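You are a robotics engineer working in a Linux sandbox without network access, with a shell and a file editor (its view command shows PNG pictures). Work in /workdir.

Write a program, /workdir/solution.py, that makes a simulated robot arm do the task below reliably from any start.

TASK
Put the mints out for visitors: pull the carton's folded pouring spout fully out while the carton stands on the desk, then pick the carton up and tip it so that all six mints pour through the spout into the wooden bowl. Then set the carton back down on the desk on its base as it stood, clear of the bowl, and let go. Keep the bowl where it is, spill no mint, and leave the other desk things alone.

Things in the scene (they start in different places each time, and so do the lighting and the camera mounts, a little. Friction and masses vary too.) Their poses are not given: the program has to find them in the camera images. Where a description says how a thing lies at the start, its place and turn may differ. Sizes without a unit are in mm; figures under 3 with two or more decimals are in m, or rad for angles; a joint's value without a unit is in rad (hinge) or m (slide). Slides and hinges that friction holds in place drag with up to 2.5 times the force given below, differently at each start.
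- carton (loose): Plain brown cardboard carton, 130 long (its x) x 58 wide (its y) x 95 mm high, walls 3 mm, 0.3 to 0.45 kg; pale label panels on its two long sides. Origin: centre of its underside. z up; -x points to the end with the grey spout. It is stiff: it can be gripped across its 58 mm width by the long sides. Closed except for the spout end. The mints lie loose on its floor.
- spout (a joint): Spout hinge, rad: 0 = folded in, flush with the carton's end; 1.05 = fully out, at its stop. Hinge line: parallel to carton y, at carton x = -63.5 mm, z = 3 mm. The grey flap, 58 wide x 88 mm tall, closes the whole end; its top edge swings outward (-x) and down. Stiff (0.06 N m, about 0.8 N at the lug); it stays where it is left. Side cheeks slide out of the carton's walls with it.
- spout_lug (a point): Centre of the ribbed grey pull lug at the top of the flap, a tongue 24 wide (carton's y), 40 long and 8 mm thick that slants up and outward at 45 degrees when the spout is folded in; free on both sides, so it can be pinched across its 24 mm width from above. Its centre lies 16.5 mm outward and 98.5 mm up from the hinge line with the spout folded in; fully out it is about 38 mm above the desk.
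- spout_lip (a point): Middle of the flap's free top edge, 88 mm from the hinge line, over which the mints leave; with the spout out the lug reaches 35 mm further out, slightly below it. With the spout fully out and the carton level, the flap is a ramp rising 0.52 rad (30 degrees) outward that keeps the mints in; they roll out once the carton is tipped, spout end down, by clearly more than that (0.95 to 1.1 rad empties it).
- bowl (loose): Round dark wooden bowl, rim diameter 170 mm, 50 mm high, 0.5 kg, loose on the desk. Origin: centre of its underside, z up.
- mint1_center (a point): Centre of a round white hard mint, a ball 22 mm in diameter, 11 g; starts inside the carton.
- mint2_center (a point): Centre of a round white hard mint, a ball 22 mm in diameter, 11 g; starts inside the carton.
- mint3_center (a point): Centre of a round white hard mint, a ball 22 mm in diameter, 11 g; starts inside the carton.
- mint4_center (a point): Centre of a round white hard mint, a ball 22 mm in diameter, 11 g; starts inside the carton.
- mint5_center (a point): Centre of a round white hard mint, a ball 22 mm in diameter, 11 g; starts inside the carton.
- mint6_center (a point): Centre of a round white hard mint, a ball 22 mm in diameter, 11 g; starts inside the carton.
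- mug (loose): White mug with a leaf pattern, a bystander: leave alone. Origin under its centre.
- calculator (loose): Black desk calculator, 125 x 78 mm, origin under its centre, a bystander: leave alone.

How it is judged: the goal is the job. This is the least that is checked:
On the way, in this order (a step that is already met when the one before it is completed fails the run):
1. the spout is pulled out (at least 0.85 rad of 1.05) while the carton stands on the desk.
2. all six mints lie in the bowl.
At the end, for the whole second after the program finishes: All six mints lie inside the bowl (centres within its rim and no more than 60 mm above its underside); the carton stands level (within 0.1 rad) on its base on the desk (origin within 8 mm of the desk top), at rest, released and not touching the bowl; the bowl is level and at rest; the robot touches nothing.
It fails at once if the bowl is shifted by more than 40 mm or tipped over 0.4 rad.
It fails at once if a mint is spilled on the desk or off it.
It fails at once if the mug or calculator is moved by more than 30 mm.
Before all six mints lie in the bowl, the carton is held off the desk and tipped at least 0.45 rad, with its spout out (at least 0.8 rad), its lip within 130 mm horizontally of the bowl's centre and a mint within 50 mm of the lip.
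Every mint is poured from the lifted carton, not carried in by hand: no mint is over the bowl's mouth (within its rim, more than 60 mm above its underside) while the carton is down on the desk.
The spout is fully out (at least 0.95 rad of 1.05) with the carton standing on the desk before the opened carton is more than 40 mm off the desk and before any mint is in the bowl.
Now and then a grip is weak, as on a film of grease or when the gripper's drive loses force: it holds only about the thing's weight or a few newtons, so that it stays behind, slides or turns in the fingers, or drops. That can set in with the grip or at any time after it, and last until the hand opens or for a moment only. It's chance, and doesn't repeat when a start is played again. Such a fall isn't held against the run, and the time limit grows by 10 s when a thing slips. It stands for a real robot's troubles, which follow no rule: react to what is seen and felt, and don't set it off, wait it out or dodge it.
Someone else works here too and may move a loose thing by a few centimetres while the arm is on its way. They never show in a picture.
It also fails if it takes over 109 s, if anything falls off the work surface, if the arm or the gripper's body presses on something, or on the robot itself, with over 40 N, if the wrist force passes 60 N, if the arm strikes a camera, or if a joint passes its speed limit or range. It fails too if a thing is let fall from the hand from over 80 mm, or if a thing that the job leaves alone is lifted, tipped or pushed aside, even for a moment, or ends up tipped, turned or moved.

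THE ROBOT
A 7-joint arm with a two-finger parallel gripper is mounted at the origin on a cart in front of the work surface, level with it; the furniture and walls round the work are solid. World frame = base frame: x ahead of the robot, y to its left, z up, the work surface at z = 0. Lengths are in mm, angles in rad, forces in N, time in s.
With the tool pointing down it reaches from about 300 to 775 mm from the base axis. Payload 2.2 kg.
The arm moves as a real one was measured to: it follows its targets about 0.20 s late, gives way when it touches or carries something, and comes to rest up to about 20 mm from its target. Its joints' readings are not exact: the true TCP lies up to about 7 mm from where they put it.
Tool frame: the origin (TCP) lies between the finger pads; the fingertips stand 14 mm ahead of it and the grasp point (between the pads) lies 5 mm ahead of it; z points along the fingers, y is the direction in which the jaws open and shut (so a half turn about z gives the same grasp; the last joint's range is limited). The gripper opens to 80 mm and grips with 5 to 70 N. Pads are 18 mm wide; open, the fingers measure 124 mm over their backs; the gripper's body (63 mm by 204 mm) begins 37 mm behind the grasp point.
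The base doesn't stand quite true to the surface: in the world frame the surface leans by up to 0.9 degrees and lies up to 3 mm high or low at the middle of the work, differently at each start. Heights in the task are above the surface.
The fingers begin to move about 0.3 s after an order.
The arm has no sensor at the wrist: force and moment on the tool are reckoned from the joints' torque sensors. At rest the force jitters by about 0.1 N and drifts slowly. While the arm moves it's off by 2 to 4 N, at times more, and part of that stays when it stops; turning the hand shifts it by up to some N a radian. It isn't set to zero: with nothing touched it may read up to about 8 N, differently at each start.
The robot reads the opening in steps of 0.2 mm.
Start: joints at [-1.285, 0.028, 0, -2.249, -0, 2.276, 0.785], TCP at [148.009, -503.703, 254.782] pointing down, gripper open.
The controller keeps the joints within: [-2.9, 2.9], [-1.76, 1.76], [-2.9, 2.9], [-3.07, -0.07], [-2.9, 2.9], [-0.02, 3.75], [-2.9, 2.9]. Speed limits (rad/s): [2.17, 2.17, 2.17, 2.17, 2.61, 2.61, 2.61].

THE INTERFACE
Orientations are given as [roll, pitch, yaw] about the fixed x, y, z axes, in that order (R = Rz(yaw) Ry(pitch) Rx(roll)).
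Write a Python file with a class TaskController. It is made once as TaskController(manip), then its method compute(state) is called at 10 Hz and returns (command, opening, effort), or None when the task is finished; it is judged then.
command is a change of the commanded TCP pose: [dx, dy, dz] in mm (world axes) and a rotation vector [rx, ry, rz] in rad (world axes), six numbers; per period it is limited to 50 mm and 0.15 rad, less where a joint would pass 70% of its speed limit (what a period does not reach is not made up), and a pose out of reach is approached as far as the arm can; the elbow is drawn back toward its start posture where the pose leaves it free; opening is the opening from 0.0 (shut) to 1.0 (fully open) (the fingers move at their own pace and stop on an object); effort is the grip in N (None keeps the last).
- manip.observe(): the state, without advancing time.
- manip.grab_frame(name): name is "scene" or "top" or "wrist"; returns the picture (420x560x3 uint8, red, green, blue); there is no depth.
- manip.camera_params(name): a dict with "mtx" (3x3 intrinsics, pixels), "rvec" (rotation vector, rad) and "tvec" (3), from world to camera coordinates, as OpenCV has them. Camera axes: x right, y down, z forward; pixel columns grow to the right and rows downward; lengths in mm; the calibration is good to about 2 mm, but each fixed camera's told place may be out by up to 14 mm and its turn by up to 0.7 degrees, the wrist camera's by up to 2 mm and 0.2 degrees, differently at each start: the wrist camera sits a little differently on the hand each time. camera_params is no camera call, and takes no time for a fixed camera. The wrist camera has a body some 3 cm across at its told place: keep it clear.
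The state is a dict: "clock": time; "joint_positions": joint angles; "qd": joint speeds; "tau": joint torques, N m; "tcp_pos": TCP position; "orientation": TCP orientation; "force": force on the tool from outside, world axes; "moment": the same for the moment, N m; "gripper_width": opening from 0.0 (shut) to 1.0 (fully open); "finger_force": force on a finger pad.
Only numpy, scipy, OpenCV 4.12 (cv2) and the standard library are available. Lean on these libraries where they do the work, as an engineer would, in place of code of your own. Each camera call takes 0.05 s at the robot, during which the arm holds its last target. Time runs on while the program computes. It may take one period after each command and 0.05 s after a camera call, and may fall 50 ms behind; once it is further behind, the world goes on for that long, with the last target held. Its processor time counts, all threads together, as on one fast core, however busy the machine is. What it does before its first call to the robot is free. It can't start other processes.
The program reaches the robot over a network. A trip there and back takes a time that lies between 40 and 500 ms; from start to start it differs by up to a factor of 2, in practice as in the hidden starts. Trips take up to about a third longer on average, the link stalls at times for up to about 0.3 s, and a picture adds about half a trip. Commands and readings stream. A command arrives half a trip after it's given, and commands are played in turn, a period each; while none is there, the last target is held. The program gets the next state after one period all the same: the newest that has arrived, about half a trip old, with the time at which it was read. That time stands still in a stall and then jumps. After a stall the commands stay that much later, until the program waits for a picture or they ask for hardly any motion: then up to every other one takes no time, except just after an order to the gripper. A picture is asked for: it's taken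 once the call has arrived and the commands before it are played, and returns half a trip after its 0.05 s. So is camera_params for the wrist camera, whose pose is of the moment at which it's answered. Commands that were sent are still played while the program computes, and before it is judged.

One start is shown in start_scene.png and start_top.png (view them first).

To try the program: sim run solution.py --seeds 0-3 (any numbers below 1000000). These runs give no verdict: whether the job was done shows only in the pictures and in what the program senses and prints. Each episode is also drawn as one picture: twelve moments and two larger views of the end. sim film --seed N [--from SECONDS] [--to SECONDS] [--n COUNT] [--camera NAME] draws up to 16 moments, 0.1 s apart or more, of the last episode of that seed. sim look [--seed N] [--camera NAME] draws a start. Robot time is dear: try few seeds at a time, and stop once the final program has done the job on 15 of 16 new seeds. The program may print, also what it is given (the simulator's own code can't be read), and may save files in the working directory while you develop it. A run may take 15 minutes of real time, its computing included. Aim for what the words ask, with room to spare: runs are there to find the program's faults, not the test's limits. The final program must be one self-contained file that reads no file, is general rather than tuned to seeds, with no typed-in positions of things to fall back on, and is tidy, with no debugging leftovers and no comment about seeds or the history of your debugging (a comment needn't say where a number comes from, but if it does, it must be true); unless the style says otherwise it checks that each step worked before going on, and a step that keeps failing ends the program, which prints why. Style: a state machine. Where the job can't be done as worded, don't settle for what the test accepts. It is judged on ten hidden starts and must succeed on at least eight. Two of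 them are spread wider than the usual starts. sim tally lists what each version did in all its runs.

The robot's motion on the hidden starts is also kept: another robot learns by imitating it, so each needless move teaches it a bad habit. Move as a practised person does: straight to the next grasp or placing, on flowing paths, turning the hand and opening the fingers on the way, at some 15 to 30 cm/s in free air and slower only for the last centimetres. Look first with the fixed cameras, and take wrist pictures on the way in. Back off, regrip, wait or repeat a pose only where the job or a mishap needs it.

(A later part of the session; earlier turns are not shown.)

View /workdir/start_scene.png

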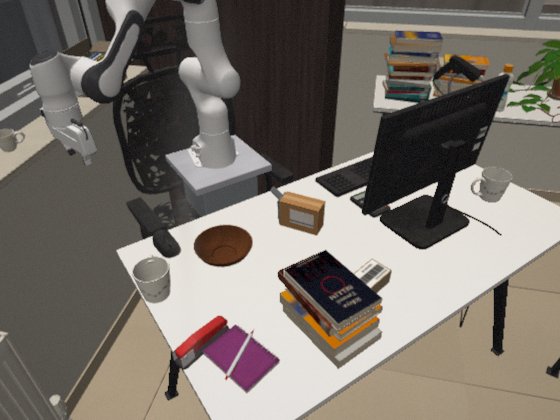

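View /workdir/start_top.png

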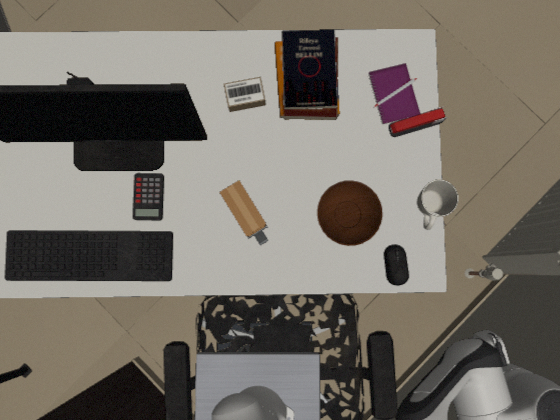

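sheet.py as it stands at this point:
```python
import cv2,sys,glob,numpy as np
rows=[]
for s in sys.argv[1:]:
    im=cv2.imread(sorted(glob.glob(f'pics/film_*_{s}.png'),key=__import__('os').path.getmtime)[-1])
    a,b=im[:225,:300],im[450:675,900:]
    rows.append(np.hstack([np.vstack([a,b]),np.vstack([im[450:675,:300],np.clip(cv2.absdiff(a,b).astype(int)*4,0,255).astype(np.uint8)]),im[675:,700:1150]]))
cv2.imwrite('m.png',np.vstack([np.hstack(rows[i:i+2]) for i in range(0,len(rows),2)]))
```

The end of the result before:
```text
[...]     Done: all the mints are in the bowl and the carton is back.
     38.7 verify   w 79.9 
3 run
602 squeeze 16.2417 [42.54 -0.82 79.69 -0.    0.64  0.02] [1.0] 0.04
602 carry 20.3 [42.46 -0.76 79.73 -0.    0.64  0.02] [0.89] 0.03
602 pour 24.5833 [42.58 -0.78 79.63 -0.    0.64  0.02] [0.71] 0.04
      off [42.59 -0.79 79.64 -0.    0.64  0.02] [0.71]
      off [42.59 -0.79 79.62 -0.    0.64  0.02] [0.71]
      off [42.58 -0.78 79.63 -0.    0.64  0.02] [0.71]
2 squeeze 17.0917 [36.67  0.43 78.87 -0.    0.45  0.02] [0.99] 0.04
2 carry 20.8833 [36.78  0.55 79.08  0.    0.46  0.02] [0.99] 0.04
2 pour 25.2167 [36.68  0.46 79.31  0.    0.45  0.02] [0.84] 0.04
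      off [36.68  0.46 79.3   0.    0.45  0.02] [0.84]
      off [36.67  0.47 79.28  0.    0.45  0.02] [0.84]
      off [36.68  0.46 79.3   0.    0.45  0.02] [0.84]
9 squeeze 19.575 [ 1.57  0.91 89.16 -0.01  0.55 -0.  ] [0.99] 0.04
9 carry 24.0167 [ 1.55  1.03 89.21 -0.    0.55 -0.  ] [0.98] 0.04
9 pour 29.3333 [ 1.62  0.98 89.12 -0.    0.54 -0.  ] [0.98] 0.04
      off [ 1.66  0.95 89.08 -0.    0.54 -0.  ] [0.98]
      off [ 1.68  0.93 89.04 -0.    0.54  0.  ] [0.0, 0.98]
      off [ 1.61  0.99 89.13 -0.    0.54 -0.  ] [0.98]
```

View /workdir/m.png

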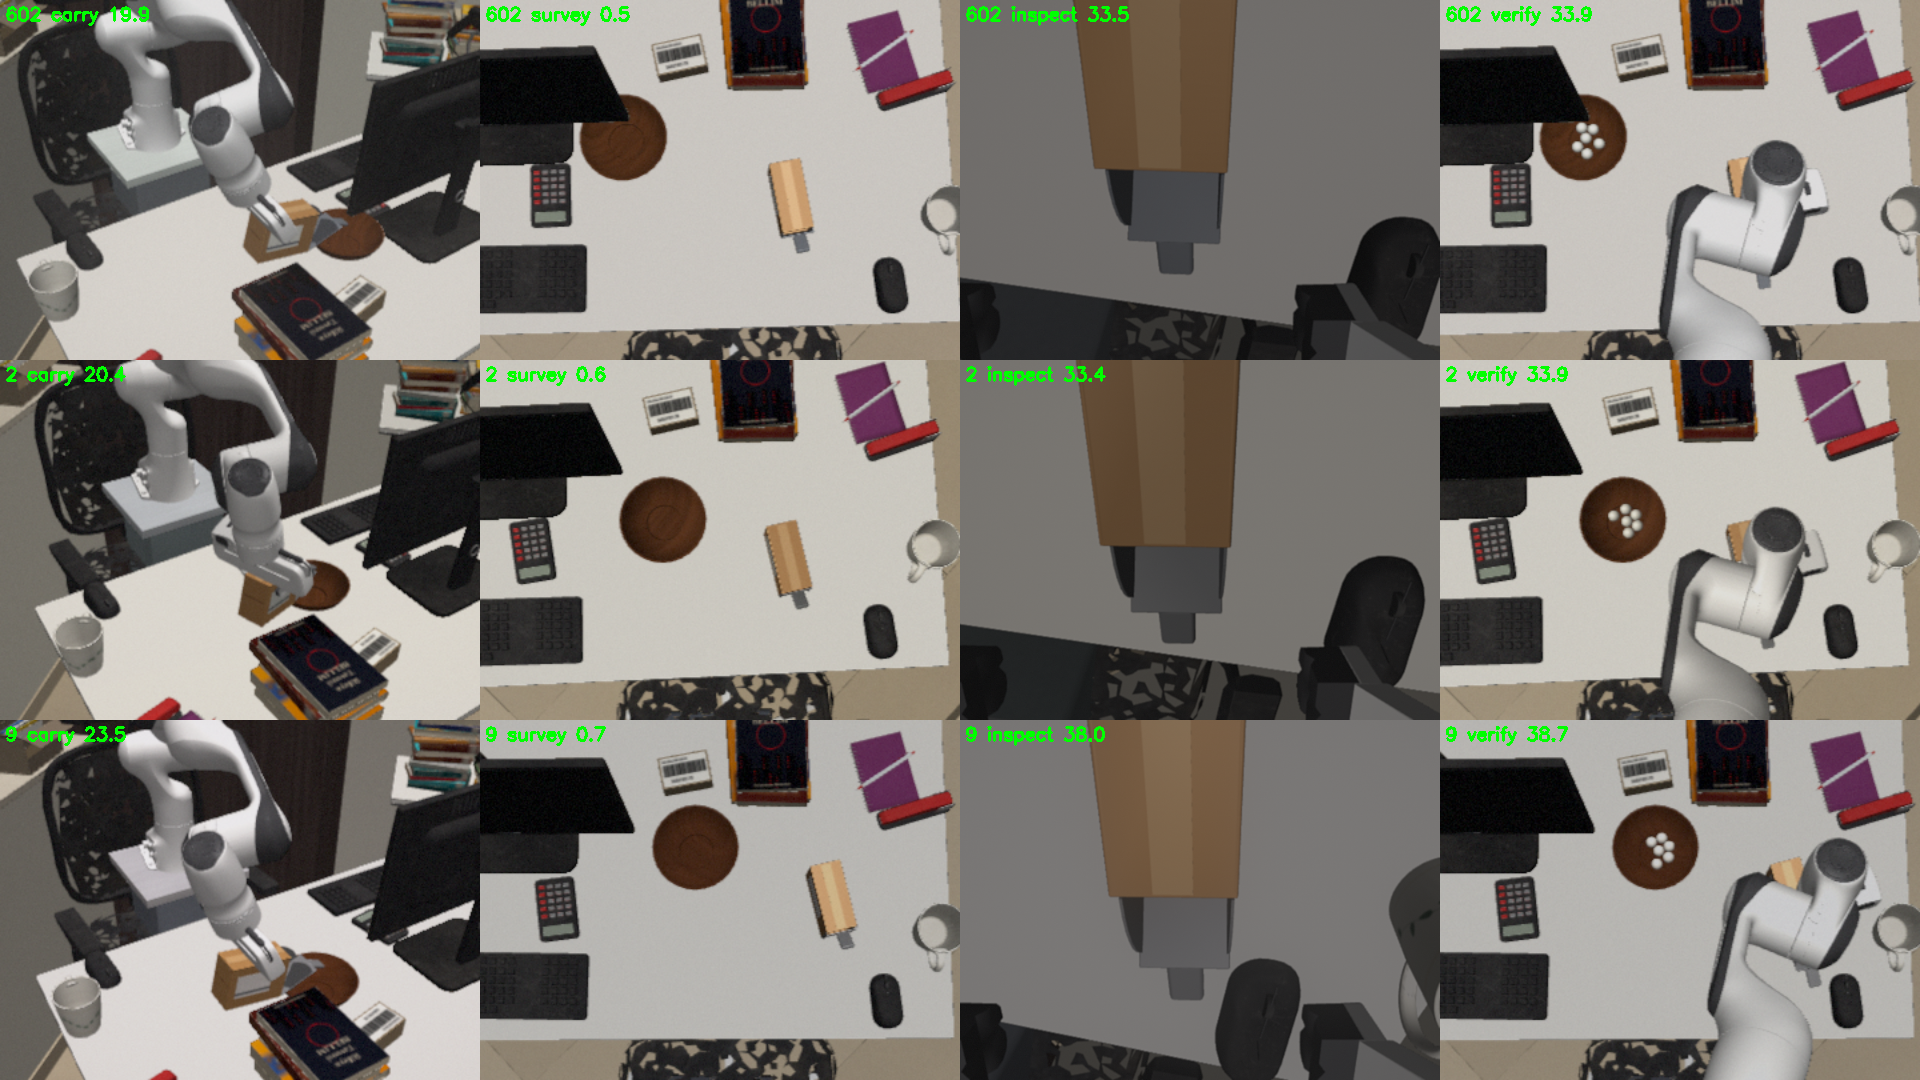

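```bash
cd /workdir && md5sum solution.py; for r in 700-703 704-707; do sim run solution.py --seeds $r | grep -v -e drawn -e printed; done; python3 sheet.py 700 701 702 703 704 705 706 707
```

View /workdir/m.png

```text
744d770c012f5a44938ee4544f93f34c  solution.py
seed 700: ran (34.64 s, 0.42 s of it while the program computed)
  peaks (forces smoothed over 0.04 s; joint_speed as a share of its limit): {'wrist_N': 8.39, 'joint_speed': 0.5}
    Done: all the mints are in the bowl and the carton is back.
seed 701: ran (33.87 s, 0.36 s of it while the program computed)
  peaks (forces smoothed over 0.04 s; joint_speed as a share of its limit): {'wrist_N': 10.49, 'joint_speed': 0.45}
    Done: all the mints are in the bowl and the carton is back.
seed 702: ran (35.32 s, 0.43 s of it while the program computed)
  peaks (forces smoothed over 0.04 s; joint_speed as a share of its limit): {'wrist_N': 11.22, 'joint_speed': 0.44}
    Done: all the mints are in the bowl and the carton is back.
seed 703: ran (38.03 s, 0.38 s of it while the program computed)
  peaks (forces smoothed over 0.04 s; joint_speed as a share of its limit): {'wrist_N': 9.55, 'joint_speed': 0.47}
    Done: all the mints are in the bowl and the carton is back.
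4 run
seed 704: ran (41.31 s, 0.46 s of it while the program computed)
  peaks (forces smoothed over 0.04 s; joint_speed as a share of its limit): {'wrist_N': 9.5, 'joint_speed': 0.47}
    11.7 s: there is no room to grip the carton.
    Done: all the mints are in the bowl and the carton is back.
seed 705: ran (37.18 s, 0.44 s of it while the program computed)
  peaks (forces smoothed over 0.04 s; joint_speed as a share of its limit): {'wrist_N': 9.68, 'joint_speed': 0.46}
    Done: all the mints are in the bowl and the carton is back.
seed 706: ran (36.72 s, 0.41 s of it while the program computed)
  peaks (forces smoothed over 0.04 s; joint_speed as a share of its limit): {'wrist_N': 8.8, 'joint_speed': 0.44}
    18.7 s: the fingers have no firm hold of the carton.
    Done: all the mints are in the bowl and the carton is back.
seed 707: ran (42.11 s, 0.62 s of it while the program computed)
  peaks (forces smoothed over 0.04 s; joint_speed as a share of its limit): {'wrist_N': 9.52, 'joint_speed': 0.46}
    20.1 s: the grip gave way.
    Done: the carton is emptied and back; the partly hidden bowl shows 5.
4 run
```

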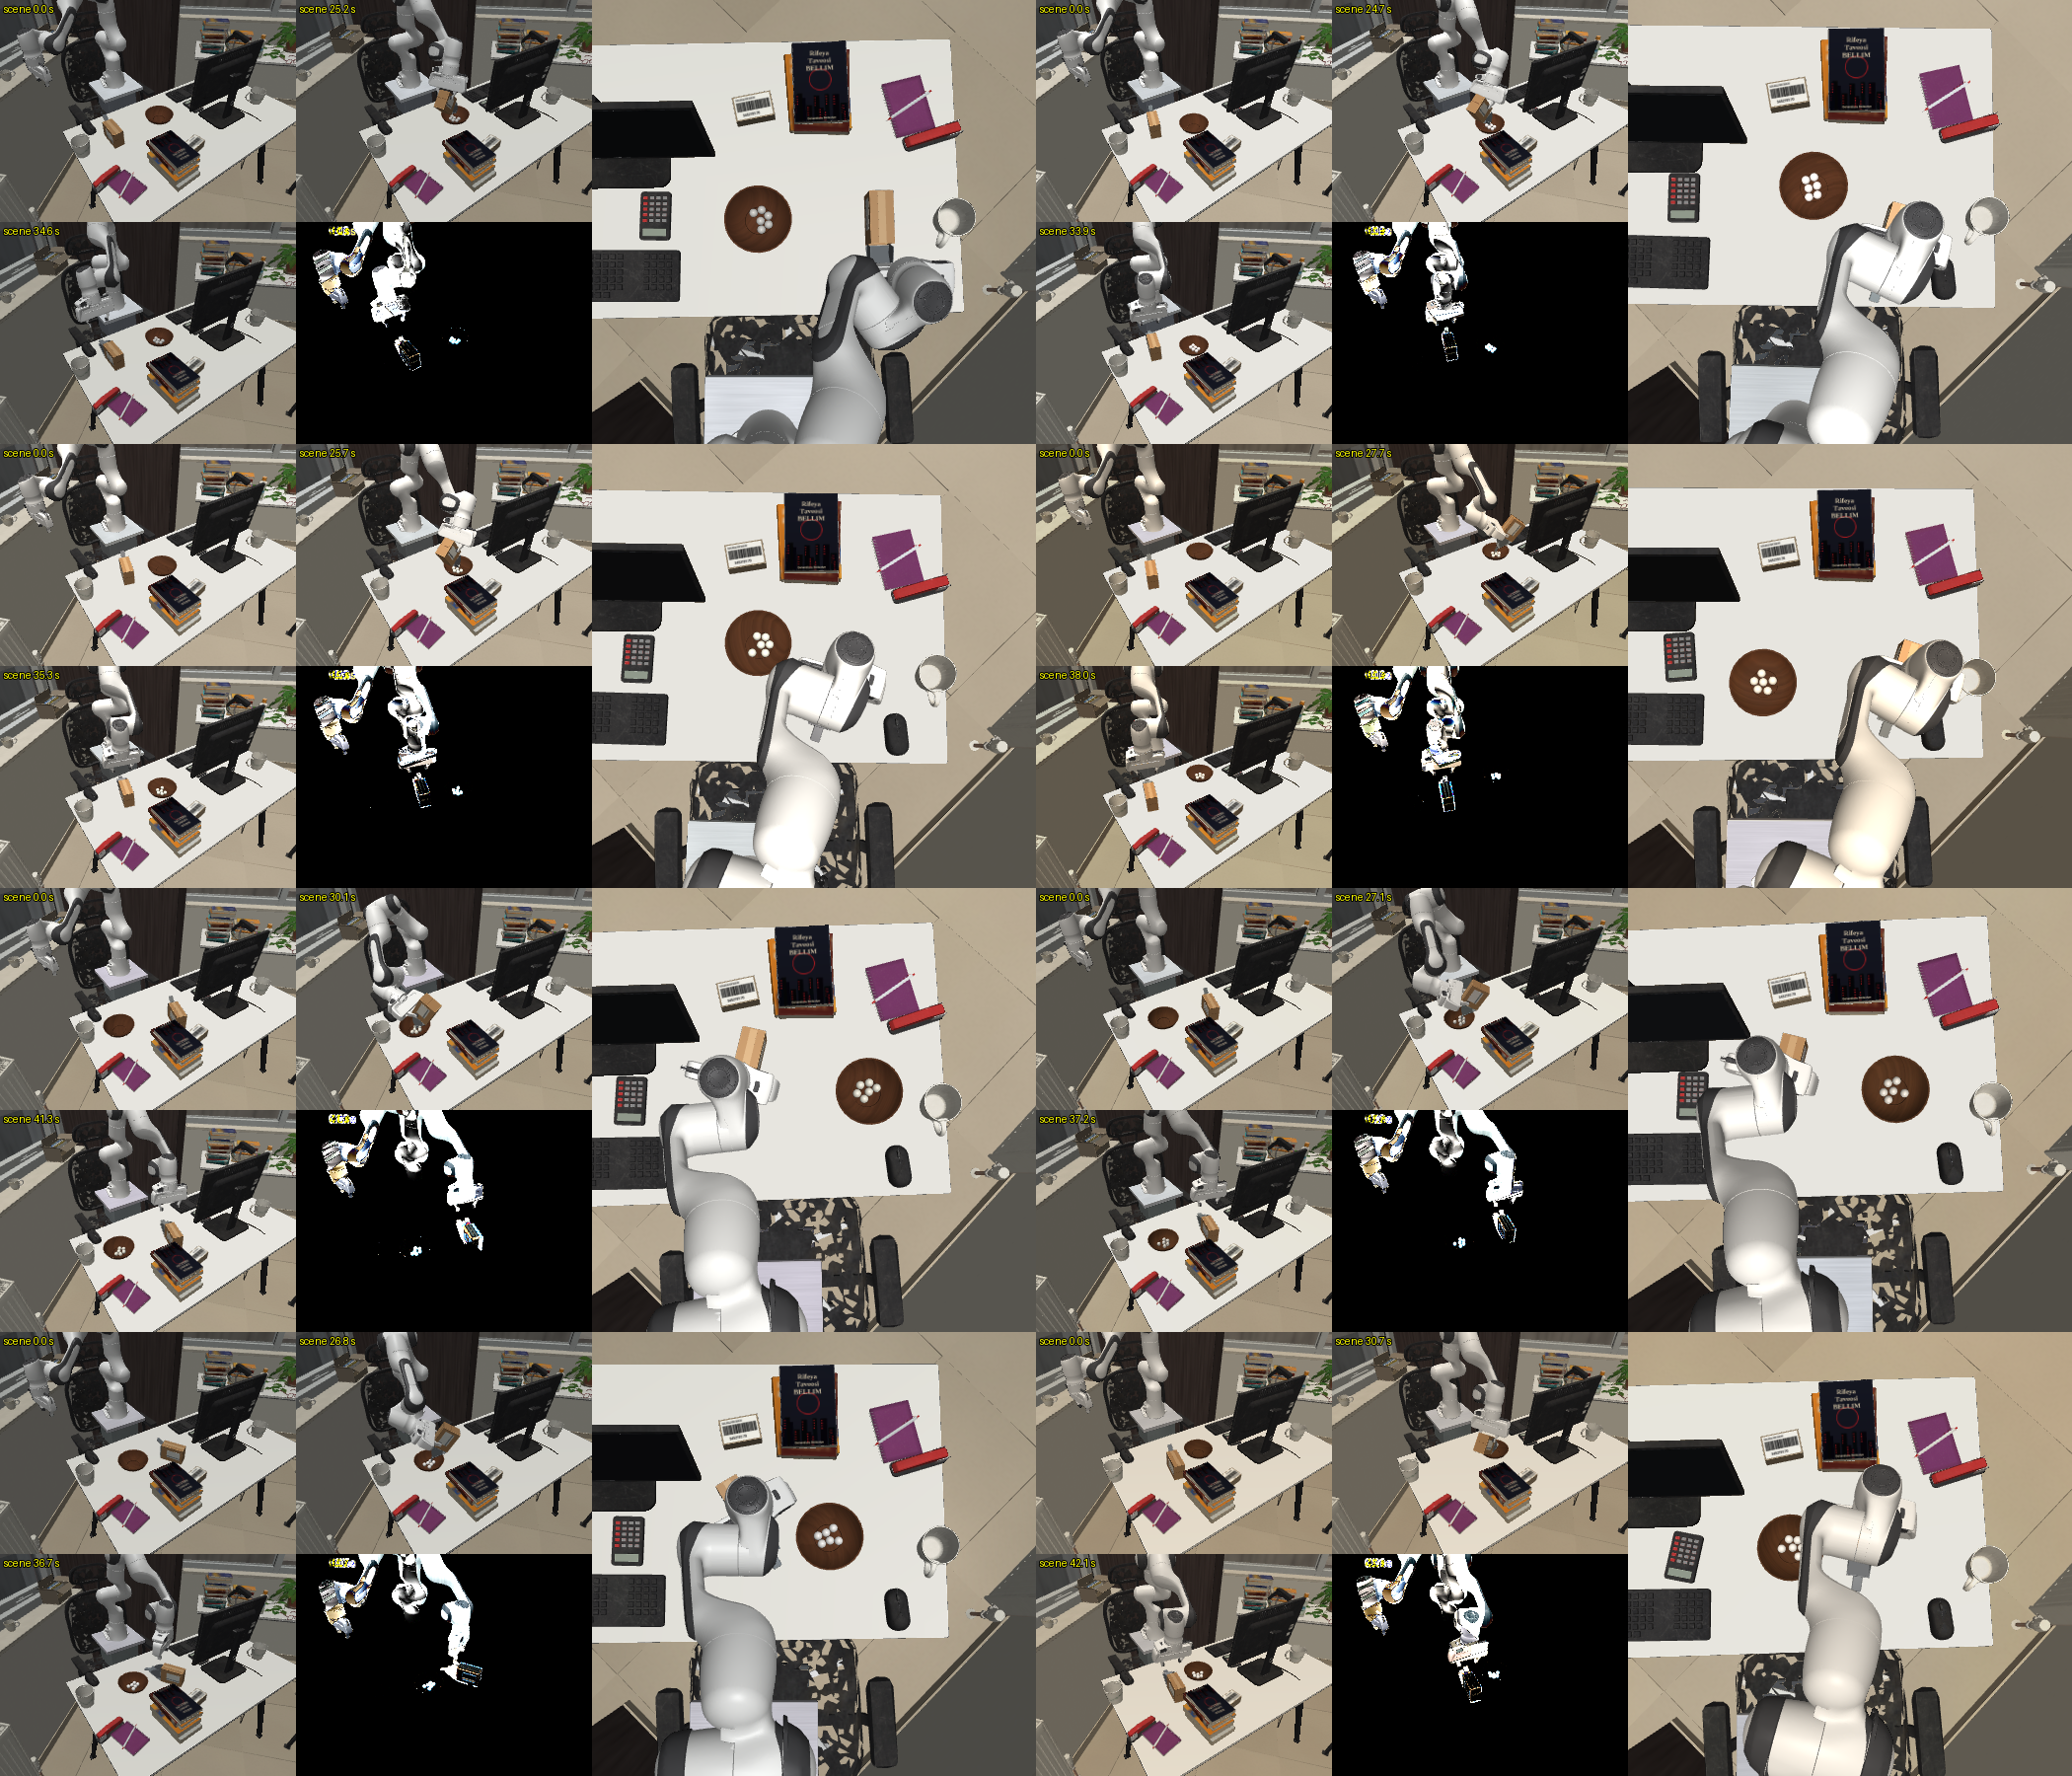

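```bash
cd /workdir && p=$(sim film --seed 707 --from 37.5 --to 42 --n 2 --camera scene | cut -d' ' -f2); q=$(sim film --seed 707 --from 33 --to 39 --n 4 --camera top | cut -d' ' -f2); python3 -c "
import cv2,numpy as np
a=cv2.imread('$p'); b=cv2.imread('$q'); cv2.imwrite('m0.png',np.hstack([cv2.resize(a[195:285,280:380],None,fx=10,fy=10,interpolation=2),cv2.resize(b,(1200,900))]))"; for r in 708-711 712-715; do sim run solution.py --seeds $r | grep -v -e drawn -e printed; done; python3 sheet.py 708 709 710 711 712 713 714 715
```

View /workdir/m0.png

View /workdir/m.png

```text
seed 708: ran (36.03 s, 0.47 s of it while the program computed)
  peaks (forces smoothed over 0.04 s; joint_speed as a share of its limit): {'wrist_N': 9.24, 'joint_speed': 0.5}
    Done: all the mints are in the bowl and the carton is back.
seed 709: ran (35.73 s, 0.46 s of it while the program computed)
  peaks (forces smoothed over 0.04 s; joint_speed as a share of its limit): {'wrist_N': 11.15, 'joint_speed': 0.36}
    16.3 s: the fingers have no firm hold of the carton.
    Done: all the mints are in the bowl and the carton is back.
seed 710: ran (34.15 s, 0.38 s of it while the program computed)
  peaks (forces smoothed over 0.04 s; joint_speed as a share of its limit): {'wrist_N': 10.66, 'joint_speed': 0.44}
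    Done: all the mints are in the bowl and the carton is back.
seed 711: ran (36.48 s, 0.43 s of it while the program computed)
  peaks (forces smoothed over 0.04 s; joint_speed as a share of its limit): {'wrist_N': 8.95, 'joint_speed': 0.36}
    Done: all the mints are in the bowl and the carton is back.
4 run
seed 712: ran (34.18 s, 0.46 s of it while the program computed)
  peaks (forces smoothed over 0.04 s; joint_speed as a share of its limit): {'wrist_N': 11.91, 'joint_speed': 0.43}
    30.4 s: the grip gave way.
    Done: all the mints are in the bowl and the carton is back.
seed 713: ran (38.35 s, 0.42 s of it while the program computed)
  peaks (forces smoothed over 0.04 s; joint_speed as a share of its limit): {'wrist_N': 12.2, 'joint_speed': 0.36}
    Done: all the mints are in the bowl and the carton is back.
seed 714: ran (35.38 s, 0.36 s of it while the program computed)
  peaks (forces smoothed over 0.04 s; joint_speed as a share of its limit): {'wrist_N': 7.93, 'joint_speed': 0.45}
    Done: all the mints are in the bowl and the carton is back.
seed 715: ran (34.34 s, 0.38 s of it while the program computed)
  peaks (forces smoothed over 0.04 s; joint_speed as a share of its limit): {'wrist_N': 10.34, 'joint_speed': 0.44}
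    Done: all the mints are in the bowl and the carton is back.
4 run
```

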